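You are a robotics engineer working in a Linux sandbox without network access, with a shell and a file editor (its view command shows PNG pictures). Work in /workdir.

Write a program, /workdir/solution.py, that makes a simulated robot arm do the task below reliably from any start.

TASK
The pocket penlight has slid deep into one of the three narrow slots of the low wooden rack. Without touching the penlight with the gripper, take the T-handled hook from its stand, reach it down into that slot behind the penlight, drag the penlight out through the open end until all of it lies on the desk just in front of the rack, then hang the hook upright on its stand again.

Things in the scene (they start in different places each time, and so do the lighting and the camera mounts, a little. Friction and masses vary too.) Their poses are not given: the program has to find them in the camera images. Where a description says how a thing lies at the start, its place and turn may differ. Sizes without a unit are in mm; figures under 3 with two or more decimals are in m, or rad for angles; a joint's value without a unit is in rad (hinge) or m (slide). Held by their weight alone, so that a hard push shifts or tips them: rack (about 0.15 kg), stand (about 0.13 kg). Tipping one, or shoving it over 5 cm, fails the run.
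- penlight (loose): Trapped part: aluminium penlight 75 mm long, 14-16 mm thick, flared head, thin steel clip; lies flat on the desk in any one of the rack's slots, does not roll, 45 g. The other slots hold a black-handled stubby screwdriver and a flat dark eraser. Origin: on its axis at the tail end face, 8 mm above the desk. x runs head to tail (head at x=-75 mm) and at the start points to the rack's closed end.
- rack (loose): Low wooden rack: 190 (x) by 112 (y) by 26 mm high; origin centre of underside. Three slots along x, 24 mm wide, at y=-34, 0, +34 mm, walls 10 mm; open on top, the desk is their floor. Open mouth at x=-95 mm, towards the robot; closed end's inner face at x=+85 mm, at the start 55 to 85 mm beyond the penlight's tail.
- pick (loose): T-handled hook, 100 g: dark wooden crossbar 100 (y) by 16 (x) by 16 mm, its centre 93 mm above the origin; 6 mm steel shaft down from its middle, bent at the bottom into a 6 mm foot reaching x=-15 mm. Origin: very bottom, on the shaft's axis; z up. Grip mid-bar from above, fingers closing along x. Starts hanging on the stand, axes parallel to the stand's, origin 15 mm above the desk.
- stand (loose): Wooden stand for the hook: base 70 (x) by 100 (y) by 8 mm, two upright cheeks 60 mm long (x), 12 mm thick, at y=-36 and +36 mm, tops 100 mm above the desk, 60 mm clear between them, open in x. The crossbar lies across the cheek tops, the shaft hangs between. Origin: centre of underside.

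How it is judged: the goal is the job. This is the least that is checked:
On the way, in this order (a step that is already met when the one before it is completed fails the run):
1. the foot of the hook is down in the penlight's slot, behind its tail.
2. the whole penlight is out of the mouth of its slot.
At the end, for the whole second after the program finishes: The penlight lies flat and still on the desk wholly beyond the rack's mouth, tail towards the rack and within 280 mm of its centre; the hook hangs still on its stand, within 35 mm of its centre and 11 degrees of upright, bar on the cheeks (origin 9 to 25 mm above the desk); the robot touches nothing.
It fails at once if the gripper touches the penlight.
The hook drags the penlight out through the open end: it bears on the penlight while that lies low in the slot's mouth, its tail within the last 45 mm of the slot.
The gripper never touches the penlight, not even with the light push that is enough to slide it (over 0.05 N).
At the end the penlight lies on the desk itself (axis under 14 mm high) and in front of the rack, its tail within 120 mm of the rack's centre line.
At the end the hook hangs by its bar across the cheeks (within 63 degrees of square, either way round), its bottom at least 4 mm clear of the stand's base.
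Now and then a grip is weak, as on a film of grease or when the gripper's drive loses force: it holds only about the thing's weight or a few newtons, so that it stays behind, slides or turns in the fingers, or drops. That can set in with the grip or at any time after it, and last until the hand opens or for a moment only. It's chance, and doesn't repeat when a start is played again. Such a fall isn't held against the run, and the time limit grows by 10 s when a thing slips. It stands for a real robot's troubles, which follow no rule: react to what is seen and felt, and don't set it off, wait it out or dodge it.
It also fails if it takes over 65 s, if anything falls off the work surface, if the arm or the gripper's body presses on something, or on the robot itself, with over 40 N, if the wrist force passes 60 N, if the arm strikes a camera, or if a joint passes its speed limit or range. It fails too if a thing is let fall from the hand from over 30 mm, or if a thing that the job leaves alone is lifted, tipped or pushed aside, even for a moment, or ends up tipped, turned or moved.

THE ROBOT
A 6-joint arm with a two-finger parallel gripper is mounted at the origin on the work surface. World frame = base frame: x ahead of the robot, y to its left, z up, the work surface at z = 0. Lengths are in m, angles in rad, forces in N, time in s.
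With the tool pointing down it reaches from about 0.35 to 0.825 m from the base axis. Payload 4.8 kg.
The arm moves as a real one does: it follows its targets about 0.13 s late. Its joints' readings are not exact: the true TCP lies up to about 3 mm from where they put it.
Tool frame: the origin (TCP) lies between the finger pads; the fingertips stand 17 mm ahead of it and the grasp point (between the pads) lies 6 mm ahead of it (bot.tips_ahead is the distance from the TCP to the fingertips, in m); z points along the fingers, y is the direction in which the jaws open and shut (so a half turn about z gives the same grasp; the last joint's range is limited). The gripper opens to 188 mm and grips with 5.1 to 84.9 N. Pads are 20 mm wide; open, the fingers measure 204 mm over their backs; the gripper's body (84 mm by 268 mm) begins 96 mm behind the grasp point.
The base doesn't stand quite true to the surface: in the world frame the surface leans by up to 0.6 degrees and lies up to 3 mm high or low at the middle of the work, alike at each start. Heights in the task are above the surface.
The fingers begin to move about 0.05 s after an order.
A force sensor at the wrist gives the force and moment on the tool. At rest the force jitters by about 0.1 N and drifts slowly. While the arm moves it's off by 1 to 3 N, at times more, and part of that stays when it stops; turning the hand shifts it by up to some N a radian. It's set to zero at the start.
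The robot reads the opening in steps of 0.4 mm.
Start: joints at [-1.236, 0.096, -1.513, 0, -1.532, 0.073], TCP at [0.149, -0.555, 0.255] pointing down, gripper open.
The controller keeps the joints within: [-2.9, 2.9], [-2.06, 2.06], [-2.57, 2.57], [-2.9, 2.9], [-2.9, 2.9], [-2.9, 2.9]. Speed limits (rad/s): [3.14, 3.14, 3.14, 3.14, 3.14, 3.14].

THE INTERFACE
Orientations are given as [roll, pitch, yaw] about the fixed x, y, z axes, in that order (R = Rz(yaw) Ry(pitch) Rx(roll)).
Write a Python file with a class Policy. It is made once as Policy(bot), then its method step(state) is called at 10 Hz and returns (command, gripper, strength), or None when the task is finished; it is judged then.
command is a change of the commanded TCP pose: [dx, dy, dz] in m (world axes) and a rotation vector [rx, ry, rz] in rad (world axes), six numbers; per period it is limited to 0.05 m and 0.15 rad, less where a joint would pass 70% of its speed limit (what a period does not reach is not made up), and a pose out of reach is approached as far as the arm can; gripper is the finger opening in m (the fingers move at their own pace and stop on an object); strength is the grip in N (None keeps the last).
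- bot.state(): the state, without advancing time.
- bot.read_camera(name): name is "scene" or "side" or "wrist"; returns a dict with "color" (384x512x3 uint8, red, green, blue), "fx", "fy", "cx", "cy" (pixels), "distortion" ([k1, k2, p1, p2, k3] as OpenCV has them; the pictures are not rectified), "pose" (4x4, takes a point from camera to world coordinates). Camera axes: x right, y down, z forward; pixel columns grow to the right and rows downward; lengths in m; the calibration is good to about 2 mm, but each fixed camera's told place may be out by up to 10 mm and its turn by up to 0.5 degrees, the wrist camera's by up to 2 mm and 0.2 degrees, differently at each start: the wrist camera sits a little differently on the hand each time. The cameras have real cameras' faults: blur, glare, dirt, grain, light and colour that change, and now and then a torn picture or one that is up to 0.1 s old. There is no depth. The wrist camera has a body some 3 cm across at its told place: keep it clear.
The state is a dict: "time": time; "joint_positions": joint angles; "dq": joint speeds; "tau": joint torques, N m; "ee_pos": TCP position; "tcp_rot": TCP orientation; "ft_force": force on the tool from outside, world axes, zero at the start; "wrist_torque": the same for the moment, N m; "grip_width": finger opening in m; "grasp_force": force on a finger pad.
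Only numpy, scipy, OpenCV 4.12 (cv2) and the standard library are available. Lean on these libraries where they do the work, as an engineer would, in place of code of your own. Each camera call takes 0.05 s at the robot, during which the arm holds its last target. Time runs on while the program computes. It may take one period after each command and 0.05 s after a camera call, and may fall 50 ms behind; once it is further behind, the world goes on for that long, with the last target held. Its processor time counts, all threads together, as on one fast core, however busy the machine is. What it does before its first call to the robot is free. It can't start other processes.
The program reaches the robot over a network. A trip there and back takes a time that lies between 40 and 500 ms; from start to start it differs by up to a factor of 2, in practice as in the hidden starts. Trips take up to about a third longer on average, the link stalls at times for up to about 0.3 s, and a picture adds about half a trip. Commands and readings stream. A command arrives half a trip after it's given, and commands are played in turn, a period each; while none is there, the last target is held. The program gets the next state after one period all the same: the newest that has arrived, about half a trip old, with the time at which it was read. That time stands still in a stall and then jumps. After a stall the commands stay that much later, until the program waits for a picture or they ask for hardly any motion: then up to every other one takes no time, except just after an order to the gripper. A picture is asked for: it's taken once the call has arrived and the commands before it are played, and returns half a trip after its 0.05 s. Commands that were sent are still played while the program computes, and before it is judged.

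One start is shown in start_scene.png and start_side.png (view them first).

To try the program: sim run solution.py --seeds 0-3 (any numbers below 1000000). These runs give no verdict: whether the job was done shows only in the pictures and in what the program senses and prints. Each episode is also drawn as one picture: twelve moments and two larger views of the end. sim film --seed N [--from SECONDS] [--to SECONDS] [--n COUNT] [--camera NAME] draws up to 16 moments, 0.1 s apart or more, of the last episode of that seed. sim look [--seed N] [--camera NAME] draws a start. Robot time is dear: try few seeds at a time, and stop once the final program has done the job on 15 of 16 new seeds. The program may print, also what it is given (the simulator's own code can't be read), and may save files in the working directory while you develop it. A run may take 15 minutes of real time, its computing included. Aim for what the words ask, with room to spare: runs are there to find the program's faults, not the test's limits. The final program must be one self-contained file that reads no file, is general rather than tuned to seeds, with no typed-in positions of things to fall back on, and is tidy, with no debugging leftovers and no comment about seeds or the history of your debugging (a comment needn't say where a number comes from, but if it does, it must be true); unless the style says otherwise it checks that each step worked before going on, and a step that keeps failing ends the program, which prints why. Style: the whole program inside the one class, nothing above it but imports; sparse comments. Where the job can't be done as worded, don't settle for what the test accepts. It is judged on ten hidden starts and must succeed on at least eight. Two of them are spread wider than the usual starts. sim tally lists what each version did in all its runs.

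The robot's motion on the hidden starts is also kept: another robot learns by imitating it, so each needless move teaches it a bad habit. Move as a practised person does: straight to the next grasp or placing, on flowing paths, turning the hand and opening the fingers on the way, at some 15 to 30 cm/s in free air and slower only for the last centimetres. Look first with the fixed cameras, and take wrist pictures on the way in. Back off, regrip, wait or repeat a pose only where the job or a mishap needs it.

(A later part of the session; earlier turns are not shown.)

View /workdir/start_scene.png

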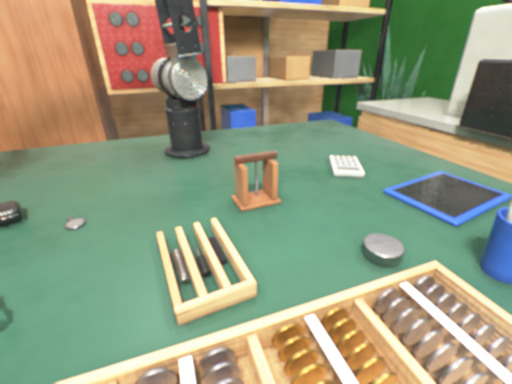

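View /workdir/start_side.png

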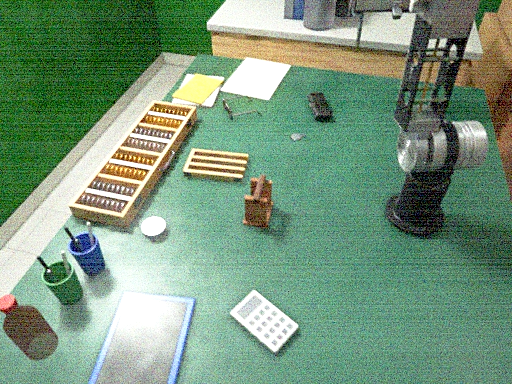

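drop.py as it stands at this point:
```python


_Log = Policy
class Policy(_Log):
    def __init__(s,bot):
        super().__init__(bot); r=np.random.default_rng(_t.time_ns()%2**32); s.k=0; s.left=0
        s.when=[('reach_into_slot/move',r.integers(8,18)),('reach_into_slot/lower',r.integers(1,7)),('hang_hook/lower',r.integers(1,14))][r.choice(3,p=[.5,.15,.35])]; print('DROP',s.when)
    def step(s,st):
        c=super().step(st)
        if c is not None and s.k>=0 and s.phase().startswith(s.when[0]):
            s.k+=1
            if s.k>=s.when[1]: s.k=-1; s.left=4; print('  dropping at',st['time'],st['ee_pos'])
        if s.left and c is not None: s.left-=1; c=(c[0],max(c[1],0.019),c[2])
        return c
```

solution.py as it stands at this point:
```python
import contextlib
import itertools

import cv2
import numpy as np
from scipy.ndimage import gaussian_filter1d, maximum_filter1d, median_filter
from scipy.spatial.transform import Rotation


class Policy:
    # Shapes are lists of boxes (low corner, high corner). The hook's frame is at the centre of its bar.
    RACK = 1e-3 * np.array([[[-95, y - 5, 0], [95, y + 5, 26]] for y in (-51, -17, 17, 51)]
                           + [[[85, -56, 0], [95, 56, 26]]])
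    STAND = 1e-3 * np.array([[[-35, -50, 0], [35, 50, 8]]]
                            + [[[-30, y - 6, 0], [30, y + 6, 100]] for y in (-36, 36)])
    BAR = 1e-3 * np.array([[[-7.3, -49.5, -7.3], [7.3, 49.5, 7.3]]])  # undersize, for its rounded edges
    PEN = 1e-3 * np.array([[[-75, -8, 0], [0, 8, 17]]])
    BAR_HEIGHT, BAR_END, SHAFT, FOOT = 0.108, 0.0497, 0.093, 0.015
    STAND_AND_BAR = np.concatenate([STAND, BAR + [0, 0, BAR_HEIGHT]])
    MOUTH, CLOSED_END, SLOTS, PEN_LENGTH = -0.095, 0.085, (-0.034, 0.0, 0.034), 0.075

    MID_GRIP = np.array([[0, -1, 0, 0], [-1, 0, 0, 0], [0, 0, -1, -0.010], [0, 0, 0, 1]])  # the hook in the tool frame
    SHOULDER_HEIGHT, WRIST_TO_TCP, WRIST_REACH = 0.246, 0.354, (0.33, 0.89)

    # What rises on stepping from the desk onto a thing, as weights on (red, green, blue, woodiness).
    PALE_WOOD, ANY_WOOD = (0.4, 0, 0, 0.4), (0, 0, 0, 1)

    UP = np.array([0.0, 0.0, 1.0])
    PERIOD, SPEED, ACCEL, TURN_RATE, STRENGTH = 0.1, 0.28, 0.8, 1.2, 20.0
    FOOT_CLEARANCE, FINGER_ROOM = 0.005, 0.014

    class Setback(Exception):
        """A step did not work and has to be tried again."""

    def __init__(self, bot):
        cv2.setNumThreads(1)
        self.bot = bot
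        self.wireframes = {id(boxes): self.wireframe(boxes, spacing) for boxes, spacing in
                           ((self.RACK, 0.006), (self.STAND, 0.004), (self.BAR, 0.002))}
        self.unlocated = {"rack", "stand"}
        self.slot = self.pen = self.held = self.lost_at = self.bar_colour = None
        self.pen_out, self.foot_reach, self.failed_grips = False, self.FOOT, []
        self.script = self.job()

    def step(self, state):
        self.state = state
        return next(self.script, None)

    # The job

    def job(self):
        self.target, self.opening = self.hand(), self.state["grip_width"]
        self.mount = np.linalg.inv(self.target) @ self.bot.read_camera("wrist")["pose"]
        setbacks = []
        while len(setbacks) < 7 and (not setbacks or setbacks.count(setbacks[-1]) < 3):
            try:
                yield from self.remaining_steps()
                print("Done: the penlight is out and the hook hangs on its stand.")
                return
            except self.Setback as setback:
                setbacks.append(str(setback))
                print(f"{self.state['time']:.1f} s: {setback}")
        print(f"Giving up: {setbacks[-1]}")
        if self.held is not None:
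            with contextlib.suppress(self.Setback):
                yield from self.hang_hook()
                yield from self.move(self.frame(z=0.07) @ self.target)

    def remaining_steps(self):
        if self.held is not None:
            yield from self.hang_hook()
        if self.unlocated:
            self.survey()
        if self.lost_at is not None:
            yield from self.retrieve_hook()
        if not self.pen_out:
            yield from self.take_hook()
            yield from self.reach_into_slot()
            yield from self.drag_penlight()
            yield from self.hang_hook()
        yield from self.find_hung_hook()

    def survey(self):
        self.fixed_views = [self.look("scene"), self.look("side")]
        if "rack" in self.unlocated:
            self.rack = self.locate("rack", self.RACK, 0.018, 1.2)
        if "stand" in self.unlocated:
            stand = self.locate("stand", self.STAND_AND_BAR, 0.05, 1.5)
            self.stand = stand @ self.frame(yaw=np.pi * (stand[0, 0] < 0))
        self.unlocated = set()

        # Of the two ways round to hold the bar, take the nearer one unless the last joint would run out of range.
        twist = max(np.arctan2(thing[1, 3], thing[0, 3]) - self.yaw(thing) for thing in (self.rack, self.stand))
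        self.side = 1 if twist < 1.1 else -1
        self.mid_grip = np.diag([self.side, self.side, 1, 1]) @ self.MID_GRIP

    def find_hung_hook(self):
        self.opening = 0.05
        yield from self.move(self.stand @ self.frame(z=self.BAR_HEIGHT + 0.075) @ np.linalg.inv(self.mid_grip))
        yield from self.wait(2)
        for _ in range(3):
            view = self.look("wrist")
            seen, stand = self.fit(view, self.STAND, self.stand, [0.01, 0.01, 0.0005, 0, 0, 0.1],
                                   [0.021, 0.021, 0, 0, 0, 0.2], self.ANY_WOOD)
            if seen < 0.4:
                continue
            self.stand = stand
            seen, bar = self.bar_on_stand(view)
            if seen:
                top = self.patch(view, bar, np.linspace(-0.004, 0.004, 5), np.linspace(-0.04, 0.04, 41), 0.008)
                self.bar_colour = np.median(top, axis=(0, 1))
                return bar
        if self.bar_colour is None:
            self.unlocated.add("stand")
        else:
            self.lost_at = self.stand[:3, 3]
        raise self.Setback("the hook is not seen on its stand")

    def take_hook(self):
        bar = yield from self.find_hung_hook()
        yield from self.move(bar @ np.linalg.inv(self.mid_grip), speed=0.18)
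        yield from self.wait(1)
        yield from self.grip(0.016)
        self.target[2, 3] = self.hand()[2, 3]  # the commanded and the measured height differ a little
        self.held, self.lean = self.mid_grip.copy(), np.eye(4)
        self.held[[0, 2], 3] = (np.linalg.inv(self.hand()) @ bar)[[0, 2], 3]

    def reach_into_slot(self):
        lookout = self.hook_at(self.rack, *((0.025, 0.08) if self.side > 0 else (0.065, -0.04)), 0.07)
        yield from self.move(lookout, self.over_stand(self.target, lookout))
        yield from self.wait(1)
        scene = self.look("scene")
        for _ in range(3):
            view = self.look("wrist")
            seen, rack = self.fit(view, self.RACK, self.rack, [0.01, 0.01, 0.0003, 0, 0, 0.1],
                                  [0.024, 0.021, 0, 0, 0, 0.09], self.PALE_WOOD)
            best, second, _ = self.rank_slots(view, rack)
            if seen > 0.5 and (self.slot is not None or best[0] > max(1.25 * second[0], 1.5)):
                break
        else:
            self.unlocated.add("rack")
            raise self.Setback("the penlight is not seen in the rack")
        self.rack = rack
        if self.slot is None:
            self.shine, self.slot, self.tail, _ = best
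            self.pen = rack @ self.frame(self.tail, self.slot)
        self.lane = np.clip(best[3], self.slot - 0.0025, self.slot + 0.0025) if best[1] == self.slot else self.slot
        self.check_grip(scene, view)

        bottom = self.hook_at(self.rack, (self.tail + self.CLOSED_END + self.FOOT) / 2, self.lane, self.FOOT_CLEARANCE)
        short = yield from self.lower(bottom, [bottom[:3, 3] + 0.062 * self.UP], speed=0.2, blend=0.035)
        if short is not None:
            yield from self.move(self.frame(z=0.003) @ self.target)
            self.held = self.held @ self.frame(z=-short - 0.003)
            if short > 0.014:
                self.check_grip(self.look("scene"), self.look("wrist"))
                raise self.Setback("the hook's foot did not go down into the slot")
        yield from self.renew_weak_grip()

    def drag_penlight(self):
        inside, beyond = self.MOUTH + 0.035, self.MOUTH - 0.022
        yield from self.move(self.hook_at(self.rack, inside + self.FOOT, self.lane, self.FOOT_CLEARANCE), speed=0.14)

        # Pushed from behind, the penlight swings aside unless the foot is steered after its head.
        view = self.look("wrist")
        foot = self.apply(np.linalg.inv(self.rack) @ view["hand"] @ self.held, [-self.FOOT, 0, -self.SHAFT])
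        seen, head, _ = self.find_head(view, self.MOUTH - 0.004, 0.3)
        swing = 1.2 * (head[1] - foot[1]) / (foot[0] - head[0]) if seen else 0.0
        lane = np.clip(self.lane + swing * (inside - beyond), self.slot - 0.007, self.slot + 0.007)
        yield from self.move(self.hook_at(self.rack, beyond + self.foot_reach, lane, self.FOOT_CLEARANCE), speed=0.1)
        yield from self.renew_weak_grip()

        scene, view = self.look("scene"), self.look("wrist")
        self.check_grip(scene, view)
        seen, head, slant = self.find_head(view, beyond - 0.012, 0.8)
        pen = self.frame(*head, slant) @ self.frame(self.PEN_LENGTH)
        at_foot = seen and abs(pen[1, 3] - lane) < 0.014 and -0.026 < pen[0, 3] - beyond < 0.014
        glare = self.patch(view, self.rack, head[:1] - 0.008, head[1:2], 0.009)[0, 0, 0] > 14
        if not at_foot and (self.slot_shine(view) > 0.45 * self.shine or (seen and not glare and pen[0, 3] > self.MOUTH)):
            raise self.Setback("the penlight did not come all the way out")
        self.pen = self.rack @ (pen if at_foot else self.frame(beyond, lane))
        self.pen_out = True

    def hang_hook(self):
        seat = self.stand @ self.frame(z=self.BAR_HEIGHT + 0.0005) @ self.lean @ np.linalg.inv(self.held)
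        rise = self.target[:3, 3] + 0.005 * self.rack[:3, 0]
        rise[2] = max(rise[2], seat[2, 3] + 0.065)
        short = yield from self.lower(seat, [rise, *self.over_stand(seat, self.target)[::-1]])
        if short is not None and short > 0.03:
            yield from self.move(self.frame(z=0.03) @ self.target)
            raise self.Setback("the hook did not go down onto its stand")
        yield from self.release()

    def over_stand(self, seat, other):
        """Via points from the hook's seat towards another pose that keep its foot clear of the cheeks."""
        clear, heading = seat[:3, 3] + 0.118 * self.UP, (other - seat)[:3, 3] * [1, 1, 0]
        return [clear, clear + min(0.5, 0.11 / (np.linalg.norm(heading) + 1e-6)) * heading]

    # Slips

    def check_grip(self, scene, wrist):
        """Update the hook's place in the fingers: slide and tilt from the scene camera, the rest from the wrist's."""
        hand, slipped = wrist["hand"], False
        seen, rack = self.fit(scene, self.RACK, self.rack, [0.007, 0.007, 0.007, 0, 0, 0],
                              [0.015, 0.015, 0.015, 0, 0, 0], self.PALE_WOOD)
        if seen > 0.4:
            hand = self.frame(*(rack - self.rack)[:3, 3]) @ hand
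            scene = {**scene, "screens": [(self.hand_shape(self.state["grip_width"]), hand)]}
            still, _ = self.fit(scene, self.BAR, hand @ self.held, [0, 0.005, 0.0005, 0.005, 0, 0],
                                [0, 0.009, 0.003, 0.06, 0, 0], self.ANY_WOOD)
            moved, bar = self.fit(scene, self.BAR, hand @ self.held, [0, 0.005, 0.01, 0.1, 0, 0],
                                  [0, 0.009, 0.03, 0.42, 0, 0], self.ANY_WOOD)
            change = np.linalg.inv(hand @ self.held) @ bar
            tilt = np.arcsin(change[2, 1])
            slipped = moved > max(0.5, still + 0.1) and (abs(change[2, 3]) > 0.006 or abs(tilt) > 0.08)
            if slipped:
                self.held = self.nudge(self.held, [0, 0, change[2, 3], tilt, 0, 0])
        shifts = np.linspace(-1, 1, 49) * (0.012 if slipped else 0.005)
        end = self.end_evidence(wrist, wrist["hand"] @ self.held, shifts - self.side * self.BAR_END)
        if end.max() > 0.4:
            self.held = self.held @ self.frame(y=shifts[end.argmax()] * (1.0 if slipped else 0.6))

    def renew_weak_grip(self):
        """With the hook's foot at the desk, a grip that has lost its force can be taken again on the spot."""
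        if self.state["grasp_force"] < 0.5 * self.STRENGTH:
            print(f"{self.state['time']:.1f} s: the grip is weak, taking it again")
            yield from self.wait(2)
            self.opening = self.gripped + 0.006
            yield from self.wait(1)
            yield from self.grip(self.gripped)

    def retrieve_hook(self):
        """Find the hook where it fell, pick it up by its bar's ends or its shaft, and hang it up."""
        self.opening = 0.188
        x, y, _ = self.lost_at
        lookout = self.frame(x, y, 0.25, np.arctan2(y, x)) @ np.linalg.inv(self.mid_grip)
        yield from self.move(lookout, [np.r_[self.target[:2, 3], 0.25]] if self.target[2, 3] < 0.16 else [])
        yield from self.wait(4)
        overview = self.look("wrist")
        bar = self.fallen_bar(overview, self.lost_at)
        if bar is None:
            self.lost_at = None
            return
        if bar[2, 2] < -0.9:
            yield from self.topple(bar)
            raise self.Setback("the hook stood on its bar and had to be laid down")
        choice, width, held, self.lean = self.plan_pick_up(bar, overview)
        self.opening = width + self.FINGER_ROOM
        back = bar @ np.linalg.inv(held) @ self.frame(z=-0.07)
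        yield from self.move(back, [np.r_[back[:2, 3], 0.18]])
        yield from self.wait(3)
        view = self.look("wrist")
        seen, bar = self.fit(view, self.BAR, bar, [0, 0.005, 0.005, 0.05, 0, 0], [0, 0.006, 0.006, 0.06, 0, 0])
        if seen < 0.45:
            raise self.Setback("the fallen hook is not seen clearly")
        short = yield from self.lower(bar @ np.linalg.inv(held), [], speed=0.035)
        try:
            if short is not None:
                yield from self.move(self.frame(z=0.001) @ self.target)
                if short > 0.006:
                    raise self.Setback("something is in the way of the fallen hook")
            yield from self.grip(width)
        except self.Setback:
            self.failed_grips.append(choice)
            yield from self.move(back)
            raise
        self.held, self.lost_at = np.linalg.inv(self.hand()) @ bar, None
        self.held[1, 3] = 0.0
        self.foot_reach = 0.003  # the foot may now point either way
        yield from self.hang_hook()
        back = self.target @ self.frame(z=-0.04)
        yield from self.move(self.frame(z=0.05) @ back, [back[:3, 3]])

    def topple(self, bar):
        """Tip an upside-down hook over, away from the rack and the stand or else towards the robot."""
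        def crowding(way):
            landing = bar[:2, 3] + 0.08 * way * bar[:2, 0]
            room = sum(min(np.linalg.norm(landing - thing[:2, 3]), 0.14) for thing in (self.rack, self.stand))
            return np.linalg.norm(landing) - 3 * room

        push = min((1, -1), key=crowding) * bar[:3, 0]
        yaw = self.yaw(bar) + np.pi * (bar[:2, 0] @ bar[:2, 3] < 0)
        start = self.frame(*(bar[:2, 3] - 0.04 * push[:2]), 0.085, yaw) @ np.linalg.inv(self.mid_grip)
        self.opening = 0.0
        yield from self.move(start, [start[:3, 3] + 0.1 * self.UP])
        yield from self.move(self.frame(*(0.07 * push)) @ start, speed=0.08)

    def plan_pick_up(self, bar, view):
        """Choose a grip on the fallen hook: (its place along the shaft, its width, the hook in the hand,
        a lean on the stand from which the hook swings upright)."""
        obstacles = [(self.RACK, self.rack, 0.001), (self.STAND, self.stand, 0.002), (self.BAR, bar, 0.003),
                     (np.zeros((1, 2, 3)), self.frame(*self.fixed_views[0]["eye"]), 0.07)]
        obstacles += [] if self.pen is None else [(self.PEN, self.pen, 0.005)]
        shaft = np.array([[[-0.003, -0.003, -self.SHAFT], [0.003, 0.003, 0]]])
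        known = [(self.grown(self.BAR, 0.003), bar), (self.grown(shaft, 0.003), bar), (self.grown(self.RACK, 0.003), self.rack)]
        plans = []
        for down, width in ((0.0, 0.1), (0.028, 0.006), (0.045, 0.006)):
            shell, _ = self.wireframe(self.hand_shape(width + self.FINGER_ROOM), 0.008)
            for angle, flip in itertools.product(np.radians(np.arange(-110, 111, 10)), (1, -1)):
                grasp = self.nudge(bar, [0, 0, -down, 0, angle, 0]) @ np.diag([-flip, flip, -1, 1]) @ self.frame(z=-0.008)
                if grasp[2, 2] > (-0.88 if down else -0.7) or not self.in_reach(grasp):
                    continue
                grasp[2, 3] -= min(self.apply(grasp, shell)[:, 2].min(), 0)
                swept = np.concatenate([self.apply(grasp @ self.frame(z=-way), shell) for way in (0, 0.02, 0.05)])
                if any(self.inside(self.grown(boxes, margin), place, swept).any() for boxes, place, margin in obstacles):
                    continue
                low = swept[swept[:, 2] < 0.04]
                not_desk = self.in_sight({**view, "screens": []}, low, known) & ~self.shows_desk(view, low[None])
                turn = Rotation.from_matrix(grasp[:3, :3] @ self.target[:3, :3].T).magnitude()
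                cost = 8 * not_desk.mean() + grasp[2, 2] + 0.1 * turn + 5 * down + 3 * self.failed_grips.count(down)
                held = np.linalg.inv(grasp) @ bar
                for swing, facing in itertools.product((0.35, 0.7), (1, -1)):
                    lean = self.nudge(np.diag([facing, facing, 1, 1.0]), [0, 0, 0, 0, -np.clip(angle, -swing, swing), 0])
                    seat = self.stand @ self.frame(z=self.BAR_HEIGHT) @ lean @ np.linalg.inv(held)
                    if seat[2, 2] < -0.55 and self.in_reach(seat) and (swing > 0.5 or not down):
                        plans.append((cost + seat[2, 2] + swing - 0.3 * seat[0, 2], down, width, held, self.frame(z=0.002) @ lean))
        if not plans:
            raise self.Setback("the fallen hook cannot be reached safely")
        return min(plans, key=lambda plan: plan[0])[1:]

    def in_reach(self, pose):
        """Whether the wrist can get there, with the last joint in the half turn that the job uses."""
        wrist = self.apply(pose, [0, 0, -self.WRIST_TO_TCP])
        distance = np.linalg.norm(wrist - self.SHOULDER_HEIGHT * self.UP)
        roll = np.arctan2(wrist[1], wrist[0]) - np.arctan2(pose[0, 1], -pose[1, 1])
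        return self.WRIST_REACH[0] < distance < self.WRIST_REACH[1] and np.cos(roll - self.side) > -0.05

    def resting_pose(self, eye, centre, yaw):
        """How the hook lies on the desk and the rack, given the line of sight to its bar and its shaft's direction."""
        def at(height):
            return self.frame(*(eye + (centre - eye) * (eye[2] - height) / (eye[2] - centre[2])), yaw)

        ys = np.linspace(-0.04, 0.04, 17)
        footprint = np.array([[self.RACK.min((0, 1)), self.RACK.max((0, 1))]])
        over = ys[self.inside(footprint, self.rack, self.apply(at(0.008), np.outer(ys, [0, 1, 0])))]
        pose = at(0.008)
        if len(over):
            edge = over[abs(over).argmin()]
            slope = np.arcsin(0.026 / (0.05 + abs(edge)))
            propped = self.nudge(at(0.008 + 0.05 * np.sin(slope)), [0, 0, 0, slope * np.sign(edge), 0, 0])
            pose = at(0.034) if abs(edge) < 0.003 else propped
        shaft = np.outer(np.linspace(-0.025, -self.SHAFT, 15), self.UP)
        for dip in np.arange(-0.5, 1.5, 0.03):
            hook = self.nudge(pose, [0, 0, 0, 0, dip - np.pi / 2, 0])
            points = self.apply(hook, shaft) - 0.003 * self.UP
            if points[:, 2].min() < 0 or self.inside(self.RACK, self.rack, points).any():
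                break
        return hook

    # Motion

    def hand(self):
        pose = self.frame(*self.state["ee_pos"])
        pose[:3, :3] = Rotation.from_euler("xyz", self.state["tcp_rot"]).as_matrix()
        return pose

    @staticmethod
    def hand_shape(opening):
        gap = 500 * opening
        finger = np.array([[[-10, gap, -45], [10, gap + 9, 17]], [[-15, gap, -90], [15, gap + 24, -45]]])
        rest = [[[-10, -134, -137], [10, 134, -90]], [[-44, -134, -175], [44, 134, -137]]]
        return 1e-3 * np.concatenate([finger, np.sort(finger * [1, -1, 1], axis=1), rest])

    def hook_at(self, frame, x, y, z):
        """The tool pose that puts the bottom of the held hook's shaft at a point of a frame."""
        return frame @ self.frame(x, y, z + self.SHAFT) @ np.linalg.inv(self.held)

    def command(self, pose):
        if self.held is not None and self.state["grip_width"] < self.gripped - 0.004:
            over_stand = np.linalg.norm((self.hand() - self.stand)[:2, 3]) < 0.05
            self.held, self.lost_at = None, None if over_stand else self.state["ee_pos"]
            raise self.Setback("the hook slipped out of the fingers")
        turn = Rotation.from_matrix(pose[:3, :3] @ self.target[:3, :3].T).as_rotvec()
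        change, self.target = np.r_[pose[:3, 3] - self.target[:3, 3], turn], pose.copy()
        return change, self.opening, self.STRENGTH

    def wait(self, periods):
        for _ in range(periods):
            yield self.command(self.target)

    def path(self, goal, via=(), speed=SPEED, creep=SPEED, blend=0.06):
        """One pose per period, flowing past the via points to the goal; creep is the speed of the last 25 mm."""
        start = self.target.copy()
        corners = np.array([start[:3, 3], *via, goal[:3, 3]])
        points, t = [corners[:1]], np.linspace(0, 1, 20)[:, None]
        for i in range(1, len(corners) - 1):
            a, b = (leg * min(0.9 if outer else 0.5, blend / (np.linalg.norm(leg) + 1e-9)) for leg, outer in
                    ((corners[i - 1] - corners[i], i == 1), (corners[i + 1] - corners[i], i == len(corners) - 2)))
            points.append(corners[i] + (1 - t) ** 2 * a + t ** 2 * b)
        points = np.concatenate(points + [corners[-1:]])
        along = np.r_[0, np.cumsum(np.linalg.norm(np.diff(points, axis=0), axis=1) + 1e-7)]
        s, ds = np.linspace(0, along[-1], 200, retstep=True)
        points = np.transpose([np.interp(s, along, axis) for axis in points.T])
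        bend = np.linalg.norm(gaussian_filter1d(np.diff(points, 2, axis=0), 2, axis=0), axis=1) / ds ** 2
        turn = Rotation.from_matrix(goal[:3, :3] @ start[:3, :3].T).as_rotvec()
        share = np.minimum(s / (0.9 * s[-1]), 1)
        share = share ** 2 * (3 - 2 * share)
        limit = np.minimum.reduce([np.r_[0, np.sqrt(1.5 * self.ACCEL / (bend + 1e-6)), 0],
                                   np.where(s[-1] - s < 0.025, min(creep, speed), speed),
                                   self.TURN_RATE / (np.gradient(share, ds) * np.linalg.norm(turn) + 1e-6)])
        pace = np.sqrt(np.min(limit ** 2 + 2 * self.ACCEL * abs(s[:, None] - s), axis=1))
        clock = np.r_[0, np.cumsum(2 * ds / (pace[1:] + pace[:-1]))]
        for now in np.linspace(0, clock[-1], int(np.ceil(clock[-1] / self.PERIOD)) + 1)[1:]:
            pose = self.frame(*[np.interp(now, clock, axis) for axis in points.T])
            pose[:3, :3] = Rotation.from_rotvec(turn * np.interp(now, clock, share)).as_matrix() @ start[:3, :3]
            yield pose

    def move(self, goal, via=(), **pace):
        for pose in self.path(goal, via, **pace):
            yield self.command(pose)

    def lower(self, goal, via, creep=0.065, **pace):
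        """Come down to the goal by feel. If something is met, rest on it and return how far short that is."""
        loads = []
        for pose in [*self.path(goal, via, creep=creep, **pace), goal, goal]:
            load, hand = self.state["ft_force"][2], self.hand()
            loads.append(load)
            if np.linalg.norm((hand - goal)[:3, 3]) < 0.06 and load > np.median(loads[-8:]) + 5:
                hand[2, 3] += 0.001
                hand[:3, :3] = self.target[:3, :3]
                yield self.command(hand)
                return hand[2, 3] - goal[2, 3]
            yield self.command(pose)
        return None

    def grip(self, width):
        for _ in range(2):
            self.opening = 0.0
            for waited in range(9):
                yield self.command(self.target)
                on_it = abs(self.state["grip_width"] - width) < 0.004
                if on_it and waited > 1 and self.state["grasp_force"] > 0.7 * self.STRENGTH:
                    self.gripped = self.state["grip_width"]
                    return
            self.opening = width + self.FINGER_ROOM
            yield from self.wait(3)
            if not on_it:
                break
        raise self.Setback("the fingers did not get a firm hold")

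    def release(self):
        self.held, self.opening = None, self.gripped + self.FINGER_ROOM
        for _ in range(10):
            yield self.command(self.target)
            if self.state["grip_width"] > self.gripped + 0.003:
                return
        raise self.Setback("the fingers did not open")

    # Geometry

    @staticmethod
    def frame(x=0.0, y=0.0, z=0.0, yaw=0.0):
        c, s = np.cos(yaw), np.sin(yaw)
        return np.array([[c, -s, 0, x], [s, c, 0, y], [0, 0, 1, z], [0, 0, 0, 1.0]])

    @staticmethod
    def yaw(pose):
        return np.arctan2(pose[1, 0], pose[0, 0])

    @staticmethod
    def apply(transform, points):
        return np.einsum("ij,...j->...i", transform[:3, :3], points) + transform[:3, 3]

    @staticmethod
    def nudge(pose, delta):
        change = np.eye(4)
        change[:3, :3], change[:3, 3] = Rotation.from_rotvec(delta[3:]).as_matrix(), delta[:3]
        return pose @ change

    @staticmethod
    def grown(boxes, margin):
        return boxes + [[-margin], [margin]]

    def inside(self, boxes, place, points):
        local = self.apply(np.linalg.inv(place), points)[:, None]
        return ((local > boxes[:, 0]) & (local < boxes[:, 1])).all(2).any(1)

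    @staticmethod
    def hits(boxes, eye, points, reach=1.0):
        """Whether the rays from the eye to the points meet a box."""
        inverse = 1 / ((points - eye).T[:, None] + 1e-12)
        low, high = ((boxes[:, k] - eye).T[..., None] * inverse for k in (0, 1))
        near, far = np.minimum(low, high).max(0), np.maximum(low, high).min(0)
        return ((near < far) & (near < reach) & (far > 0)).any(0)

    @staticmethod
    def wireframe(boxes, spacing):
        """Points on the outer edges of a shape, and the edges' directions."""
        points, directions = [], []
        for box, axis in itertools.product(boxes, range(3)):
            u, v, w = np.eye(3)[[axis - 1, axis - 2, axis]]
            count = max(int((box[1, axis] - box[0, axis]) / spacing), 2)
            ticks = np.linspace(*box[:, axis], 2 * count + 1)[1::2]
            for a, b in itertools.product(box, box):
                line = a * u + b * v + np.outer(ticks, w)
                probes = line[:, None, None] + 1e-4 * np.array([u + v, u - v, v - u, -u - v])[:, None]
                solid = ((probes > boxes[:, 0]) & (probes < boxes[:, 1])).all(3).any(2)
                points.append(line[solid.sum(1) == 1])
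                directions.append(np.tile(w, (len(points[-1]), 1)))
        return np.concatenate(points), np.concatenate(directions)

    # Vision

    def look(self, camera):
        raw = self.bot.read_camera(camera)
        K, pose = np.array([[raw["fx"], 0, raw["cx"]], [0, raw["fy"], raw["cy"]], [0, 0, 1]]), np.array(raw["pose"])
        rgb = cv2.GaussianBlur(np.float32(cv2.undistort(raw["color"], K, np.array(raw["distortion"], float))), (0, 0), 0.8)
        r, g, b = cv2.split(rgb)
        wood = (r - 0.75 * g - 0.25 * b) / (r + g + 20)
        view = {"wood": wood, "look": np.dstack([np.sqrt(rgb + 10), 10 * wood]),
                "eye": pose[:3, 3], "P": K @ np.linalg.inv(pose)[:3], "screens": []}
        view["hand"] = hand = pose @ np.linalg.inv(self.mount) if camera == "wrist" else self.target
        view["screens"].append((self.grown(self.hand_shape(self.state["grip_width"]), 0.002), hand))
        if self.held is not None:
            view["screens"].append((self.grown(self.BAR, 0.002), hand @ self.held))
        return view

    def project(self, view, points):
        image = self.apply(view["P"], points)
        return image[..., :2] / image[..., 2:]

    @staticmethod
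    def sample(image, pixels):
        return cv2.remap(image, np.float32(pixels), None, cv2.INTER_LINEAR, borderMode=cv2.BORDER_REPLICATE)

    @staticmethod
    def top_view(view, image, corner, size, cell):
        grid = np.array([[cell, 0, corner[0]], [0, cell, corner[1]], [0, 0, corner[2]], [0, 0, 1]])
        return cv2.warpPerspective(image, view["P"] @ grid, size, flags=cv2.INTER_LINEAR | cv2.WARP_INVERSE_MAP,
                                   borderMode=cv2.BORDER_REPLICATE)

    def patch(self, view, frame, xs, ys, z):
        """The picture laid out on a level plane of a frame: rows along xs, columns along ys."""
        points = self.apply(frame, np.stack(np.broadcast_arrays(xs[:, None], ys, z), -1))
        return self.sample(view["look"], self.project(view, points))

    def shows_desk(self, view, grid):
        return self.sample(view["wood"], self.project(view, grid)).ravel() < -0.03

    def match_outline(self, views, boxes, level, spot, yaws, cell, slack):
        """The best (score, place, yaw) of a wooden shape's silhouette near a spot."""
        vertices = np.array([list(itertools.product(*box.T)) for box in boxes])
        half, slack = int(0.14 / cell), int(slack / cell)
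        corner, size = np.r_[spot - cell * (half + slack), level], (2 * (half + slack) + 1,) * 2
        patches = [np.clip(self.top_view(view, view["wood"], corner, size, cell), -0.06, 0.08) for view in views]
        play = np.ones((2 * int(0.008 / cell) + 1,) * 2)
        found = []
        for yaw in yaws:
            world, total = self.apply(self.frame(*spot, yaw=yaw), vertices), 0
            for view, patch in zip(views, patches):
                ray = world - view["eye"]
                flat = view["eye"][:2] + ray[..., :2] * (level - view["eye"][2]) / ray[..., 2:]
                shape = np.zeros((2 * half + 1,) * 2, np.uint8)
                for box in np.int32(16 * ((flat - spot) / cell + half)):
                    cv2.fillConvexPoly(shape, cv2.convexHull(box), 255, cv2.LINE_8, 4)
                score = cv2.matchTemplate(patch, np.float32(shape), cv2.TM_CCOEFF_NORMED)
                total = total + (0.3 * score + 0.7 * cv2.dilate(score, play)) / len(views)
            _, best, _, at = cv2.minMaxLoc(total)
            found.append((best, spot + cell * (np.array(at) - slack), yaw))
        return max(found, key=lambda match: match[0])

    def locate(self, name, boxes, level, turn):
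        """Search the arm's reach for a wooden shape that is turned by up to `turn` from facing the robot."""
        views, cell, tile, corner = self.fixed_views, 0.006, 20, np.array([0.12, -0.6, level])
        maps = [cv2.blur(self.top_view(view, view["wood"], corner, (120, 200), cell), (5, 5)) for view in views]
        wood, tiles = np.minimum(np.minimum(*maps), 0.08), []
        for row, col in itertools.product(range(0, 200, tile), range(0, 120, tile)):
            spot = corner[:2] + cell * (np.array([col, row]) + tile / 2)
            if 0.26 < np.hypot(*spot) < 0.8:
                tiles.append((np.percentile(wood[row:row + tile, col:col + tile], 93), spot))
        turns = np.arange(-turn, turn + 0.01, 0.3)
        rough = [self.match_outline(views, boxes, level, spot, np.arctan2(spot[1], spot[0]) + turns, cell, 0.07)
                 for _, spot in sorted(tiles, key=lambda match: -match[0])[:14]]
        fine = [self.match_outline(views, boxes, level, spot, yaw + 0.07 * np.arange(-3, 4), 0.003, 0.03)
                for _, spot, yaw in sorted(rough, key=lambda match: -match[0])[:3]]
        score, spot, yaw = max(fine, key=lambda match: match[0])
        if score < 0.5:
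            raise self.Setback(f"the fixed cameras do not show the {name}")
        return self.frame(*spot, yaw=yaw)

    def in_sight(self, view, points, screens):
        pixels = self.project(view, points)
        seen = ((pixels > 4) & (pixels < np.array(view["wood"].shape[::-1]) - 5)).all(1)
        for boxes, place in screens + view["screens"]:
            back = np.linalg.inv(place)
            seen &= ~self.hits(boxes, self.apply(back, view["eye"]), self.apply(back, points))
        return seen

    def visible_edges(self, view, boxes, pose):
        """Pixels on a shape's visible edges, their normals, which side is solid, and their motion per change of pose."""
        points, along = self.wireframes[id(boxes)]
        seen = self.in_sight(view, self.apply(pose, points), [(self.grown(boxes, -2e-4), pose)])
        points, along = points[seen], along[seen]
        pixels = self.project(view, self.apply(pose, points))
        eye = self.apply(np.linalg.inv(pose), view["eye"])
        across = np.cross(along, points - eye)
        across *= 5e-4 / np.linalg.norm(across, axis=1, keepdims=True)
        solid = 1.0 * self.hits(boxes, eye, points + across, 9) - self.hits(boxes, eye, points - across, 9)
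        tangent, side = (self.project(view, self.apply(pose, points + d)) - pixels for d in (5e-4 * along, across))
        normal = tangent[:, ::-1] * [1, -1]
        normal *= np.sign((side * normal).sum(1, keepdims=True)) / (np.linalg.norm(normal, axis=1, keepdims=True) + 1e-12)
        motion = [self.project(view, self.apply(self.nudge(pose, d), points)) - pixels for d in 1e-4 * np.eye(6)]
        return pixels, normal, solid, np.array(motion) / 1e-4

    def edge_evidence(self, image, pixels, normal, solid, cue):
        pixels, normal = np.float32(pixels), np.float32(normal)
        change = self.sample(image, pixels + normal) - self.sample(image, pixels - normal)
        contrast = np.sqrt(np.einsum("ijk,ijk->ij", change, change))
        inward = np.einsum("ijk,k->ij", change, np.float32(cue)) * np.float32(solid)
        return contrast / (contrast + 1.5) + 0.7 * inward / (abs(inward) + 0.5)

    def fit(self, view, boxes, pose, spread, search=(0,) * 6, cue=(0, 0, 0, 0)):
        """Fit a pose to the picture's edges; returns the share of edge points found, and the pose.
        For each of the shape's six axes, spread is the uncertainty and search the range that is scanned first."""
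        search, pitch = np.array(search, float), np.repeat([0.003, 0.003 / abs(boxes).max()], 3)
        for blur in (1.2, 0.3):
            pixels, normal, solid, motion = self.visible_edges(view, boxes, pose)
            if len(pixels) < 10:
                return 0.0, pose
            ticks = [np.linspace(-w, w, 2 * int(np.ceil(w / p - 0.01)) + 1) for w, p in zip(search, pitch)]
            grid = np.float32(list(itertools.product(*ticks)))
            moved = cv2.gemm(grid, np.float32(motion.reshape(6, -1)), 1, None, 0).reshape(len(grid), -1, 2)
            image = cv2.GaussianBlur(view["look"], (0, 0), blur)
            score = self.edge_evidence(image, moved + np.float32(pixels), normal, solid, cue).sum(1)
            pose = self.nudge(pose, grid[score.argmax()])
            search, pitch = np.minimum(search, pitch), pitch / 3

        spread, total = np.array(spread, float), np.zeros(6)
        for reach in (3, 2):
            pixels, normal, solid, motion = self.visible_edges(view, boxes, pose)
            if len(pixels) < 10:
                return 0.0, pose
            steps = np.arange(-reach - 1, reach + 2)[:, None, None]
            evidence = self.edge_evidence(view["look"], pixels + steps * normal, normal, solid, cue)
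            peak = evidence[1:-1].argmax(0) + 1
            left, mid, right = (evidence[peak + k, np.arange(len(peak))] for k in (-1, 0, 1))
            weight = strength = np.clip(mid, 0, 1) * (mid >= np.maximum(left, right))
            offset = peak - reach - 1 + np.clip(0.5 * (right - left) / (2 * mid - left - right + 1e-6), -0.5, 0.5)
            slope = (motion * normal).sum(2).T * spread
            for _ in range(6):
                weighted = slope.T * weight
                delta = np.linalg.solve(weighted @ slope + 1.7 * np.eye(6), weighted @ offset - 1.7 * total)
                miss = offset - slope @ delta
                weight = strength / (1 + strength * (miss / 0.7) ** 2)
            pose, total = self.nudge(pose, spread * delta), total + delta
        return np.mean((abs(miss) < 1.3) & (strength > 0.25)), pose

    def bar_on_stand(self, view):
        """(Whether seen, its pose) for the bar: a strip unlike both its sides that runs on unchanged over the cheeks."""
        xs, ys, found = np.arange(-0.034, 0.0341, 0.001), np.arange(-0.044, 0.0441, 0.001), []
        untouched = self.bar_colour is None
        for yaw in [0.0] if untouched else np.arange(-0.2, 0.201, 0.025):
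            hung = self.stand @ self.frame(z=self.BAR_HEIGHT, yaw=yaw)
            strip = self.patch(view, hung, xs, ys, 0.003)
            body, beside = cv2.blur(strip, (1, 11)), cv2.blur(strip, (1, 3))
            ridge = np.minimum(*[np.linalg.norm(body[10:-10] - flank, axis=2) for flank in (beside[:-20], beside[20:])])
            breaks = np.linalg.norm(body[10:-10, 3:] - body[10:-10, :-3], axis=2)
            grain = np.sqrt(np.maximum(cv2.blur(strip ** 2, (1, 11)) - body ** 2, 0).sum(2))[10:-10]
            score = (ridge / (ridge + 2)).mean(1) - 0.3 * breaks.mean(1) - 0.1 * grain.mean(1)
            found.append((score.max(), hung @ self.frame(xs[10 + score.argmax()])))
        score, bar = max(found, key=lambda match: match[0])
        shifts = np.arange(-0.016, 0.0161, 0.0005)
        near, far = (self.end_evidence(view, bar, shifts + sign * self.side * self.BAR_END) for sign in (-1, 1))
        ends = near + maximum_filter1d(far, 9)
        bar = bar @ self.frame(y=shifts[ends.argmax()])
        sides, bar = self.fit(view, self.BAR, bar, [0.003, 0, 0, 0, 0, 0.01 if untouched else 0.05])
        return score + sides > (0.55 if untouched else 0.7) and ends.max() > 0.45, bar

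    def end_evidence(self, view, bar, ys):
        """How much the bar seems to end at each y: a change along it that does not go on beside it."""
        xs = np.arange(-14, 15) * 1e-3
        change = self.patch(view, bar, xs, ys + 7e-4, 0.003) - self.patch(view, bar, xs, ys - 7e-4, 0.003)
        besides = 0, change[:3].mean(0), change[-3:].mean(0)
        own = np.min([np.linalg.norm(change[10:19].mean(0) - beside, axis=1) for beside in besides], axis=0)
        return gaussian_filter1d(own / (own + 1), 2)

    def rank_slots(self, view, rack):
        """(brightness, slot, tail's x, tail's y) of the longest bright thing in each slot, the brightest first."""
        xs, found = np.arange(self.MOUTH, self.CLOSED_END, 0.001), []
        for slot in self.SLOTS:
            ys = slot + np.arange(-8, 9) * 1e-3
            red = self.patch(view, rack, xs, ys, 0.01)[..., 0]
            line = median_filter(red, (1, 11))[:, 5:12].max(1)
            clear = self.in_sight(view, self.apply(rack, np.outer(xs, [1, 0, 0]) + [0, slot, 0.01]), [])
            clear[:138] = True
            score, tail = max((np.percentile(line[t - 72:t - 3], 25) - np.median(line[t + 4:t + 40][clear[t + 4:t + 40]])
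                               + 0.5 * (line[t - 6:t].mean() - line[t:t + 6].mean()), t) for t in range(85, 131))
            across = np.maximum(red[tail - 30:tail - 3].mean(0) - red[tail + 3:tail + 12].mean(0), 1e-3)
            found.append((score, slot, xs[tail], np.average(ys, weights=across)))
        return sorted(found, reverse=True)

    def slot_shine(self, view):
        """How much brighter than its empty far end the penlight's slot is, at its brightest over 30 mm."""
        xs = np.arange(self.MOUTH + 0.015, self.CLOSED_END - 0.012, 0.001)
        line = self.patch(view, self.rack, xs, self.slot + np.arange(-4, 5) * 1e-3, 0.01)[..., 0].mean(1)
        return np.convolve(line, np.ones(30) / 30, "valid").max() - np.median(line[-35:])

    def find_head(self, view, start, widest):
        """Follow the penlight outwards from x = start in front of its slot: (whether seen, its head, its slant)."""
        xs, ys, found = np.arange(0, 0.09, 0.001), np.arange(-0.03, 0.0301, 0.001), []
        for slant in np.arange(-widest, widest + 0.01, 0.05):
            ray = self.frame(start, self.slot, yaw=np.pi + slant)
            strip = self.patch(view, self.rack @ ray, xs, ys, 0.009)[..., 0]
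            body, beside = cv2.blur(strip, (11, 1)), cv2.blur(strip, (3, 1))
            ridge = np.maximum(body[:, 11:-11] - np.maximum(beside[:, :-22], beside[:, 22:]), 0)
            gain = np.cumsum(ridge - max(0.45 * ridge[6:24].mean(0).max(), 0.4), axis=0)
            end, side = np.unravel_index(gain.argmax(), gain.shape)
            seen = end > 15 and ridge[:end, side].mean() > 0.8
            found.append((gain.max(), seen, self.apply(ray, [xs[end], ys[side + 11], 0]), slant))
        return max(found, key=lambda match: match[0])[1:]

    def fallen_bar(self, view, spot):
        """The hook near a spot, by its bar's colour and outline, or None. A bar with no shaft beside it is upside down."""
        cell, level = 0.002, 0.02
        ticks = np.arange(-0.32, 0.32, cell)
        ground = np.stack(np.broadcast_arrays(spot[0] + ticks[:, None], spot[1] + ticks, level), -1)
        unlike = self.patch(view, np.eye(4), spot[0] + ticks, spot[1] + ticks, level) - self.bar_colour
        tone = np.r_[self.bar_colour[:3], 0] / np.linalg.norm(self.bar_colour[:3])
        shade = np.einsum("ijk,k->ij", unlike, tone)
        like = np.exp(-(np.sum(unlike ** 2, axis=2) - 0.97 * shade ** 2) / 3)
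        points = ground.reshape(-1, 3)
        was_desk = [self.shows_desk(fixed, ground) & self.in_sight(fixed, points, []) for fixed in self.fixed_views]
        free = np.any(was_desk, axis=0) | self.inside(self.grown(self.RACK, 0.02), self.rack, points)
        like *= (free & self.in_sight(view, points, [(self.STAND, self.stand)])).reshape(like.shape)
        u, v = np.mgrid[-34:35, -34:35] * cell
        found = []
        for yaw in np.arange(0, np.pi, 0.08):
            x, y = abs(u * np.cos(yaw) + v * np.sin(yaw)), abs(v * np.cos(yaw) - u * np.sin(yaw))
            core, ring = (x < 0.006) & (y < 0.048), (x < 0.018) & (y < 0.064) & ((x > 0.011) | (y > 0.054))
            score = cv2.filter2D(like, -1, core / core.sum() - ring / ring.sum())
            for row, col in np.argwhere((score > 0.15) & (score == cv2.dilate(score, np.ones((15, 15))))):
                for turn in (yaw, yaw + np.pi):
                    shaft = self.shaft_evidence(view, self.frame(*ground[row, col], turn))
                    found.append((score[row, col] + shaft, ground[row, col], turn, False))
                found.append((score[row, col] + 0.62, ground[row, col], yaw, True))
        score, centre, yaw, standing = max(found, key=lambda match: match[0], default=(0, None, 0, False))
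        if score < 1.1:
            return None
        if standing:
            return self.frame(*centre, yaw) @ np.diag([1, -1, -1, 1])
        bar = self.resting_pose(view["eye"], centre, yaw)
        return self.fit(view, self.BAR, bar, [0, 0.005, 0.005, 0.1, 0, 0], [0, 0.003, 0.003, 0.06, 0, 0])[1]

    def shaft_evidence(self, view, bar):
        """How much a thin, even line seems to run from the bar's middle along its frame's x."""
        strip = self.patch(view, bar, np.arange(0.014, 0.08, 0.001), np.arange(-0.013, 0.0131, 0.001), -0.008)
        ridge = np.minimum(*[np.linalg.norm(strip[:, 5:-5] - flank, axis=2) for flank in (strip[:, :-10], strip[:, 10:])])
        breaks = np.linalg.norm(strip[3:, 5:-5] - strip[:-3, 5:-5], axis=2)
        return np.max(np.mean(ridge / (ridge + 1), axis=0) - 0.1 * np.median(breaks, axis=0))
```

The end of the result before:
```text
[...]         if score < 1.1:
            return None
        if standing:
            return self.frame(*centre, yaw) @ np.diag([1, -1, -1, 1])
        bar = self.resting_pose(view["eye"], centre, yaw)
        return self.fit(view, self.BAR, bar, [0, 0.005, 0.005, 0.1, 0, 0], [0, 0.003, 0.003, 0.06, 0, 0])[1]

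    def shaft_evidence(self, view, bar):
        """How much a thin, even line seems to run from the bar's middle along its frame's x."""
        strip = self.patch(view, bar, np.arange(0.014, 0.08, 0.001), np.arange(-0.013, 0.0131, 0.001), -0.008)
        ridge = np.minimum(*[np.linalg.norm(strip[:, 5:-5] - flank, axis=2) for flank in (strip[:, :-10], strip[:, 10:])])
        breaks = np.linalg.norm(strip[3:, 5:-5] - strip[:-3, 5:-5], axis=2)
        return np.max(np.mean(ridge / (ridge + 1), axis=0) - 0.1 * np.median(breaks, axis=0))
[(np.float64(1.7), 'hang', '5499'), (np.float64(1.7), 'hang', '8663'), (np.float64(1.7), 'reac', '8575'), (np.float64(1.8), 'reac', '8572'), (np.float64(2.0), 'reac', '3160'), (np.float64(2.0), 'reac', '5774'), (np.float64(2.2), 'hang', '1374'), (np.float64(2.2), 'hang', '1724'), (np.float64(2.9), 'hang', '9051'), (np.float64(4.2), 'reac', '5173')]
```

```bash
cd /workdir; python3 - <<'E'
s=open('solution.py').read()
a=s.index("        if self.state[\"grasp_force\"] < 0.5"); b=s.index("    def retrieve_hook")
s=s[:a]+'''        for _ in range(3):
            if self.state["grasp_force"] > 0.5 * self.STRENGTH:
                return
            yield from self.wait(1)
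        print(f"{self.state['time']:.1f} s: the grip is weak, taking it again")
        self.opening = self.gripped + 0.006
        yield from self.wait(1)
        yield from self.grip(self.gripped)

'''+s[b:]
s=s.replace('''        view = {"wood": wood, "look": np.dstack([np.sqrt(rgb + 10), 10 * wood]),
                "eye": pose[:3, 3], "P": K @ np.linalg.inv(pose)[:3], "screens": []}
        view["hand"] = hand = pose @ np.linalg.inv(self.mount) if camera == "wrist" else self.target
        view["screens"].append((self.grown(self.hand_shape(self.state["grip_width"]), 0.002), hand))
        if self.held is not None:
            view["screens"].append((self.grown(self.BAR, 0.002), hand @ self.held))
        return view
''','''        hand = pose @ np.linalg.inv(self.mount) if camera == "wrist" else self.target
        screens = [(self.grown(self.hand_shape(self.state["grip_width"]), 0.002), hand)]
        if self.held is not None:
            screens.append((self.grown(self.BAR, 0.002), hand @ self.held))
        return {"wood": wood, "look": np.dstack([np.sqrt(rgb + 10), 10 * wood]), "hand": hand, "screens": screens,
                "eye": pose[:3, 3], "P": K @ np.linalg.inv(pose)[:3]}
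''')
open('solution.py','w').write(s)
E
sed "s/; print('DROP',s.when)/; s.when=('reach_into_slot\/lower',2)/" drop.py | cat solution.py wrap.py - > devd.py; sim run devd.py --seeds 22,34,35 | grep -vE "printed|WEAK"
```

```text
seed 22: ran (36.21 s, 1.55 s of it while the program computed)
  peaks (forces smoothed over 0.04 s; joint_speed as a share of its limit): {'wrist_N': 4.77, 'joint_speed': 0.35}
    data/r_572770740.pkl
      dropping at 8.9417 [ 0.61 -0.03  0.16]
    9.5 s: the hook slipped out of the fingers
    Done: the penlight is out and the hook hangs on its stand.
seed 34: ran (33.83 s, 1.52 s of it while the program computed)
  peaks (forces smoothed over 0.04 s; joint_speed as a share of its limit): {'wrist_N': 5.01, 'joint_speed': 0.37}
    data/r_572789507.pkl
      dropping at 8.025 [0.65 0.04 0.16]
    8.6 s: the hook slipped out of the fingers
    Done: the penlight is out and the hook hangs on its stand.
seed 35: ran (32.97 s, 1.52 s of it while the program computed)
  peaks (forces smoothed over 0.04 s; joint_speed as a share of its limit): {'wrist_N': 14.01, 'joint_speed': 0.67}
    data/r_572768129.pkl
      dropping at 7.4917 [0.55 0.02 0.16]
    8.2 s: the hook slipped out of the fingers
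    Done: the penlight is out and the hook hangs on its stand.
seed 22 drawn, picture: /workdir/pics/film_71_22.png
seed 34 drawn, picture: /workdir/pics/film_71_34.png
seed 35 drawn, picture: /workdir/pics/film_71_35.png
3 run
```

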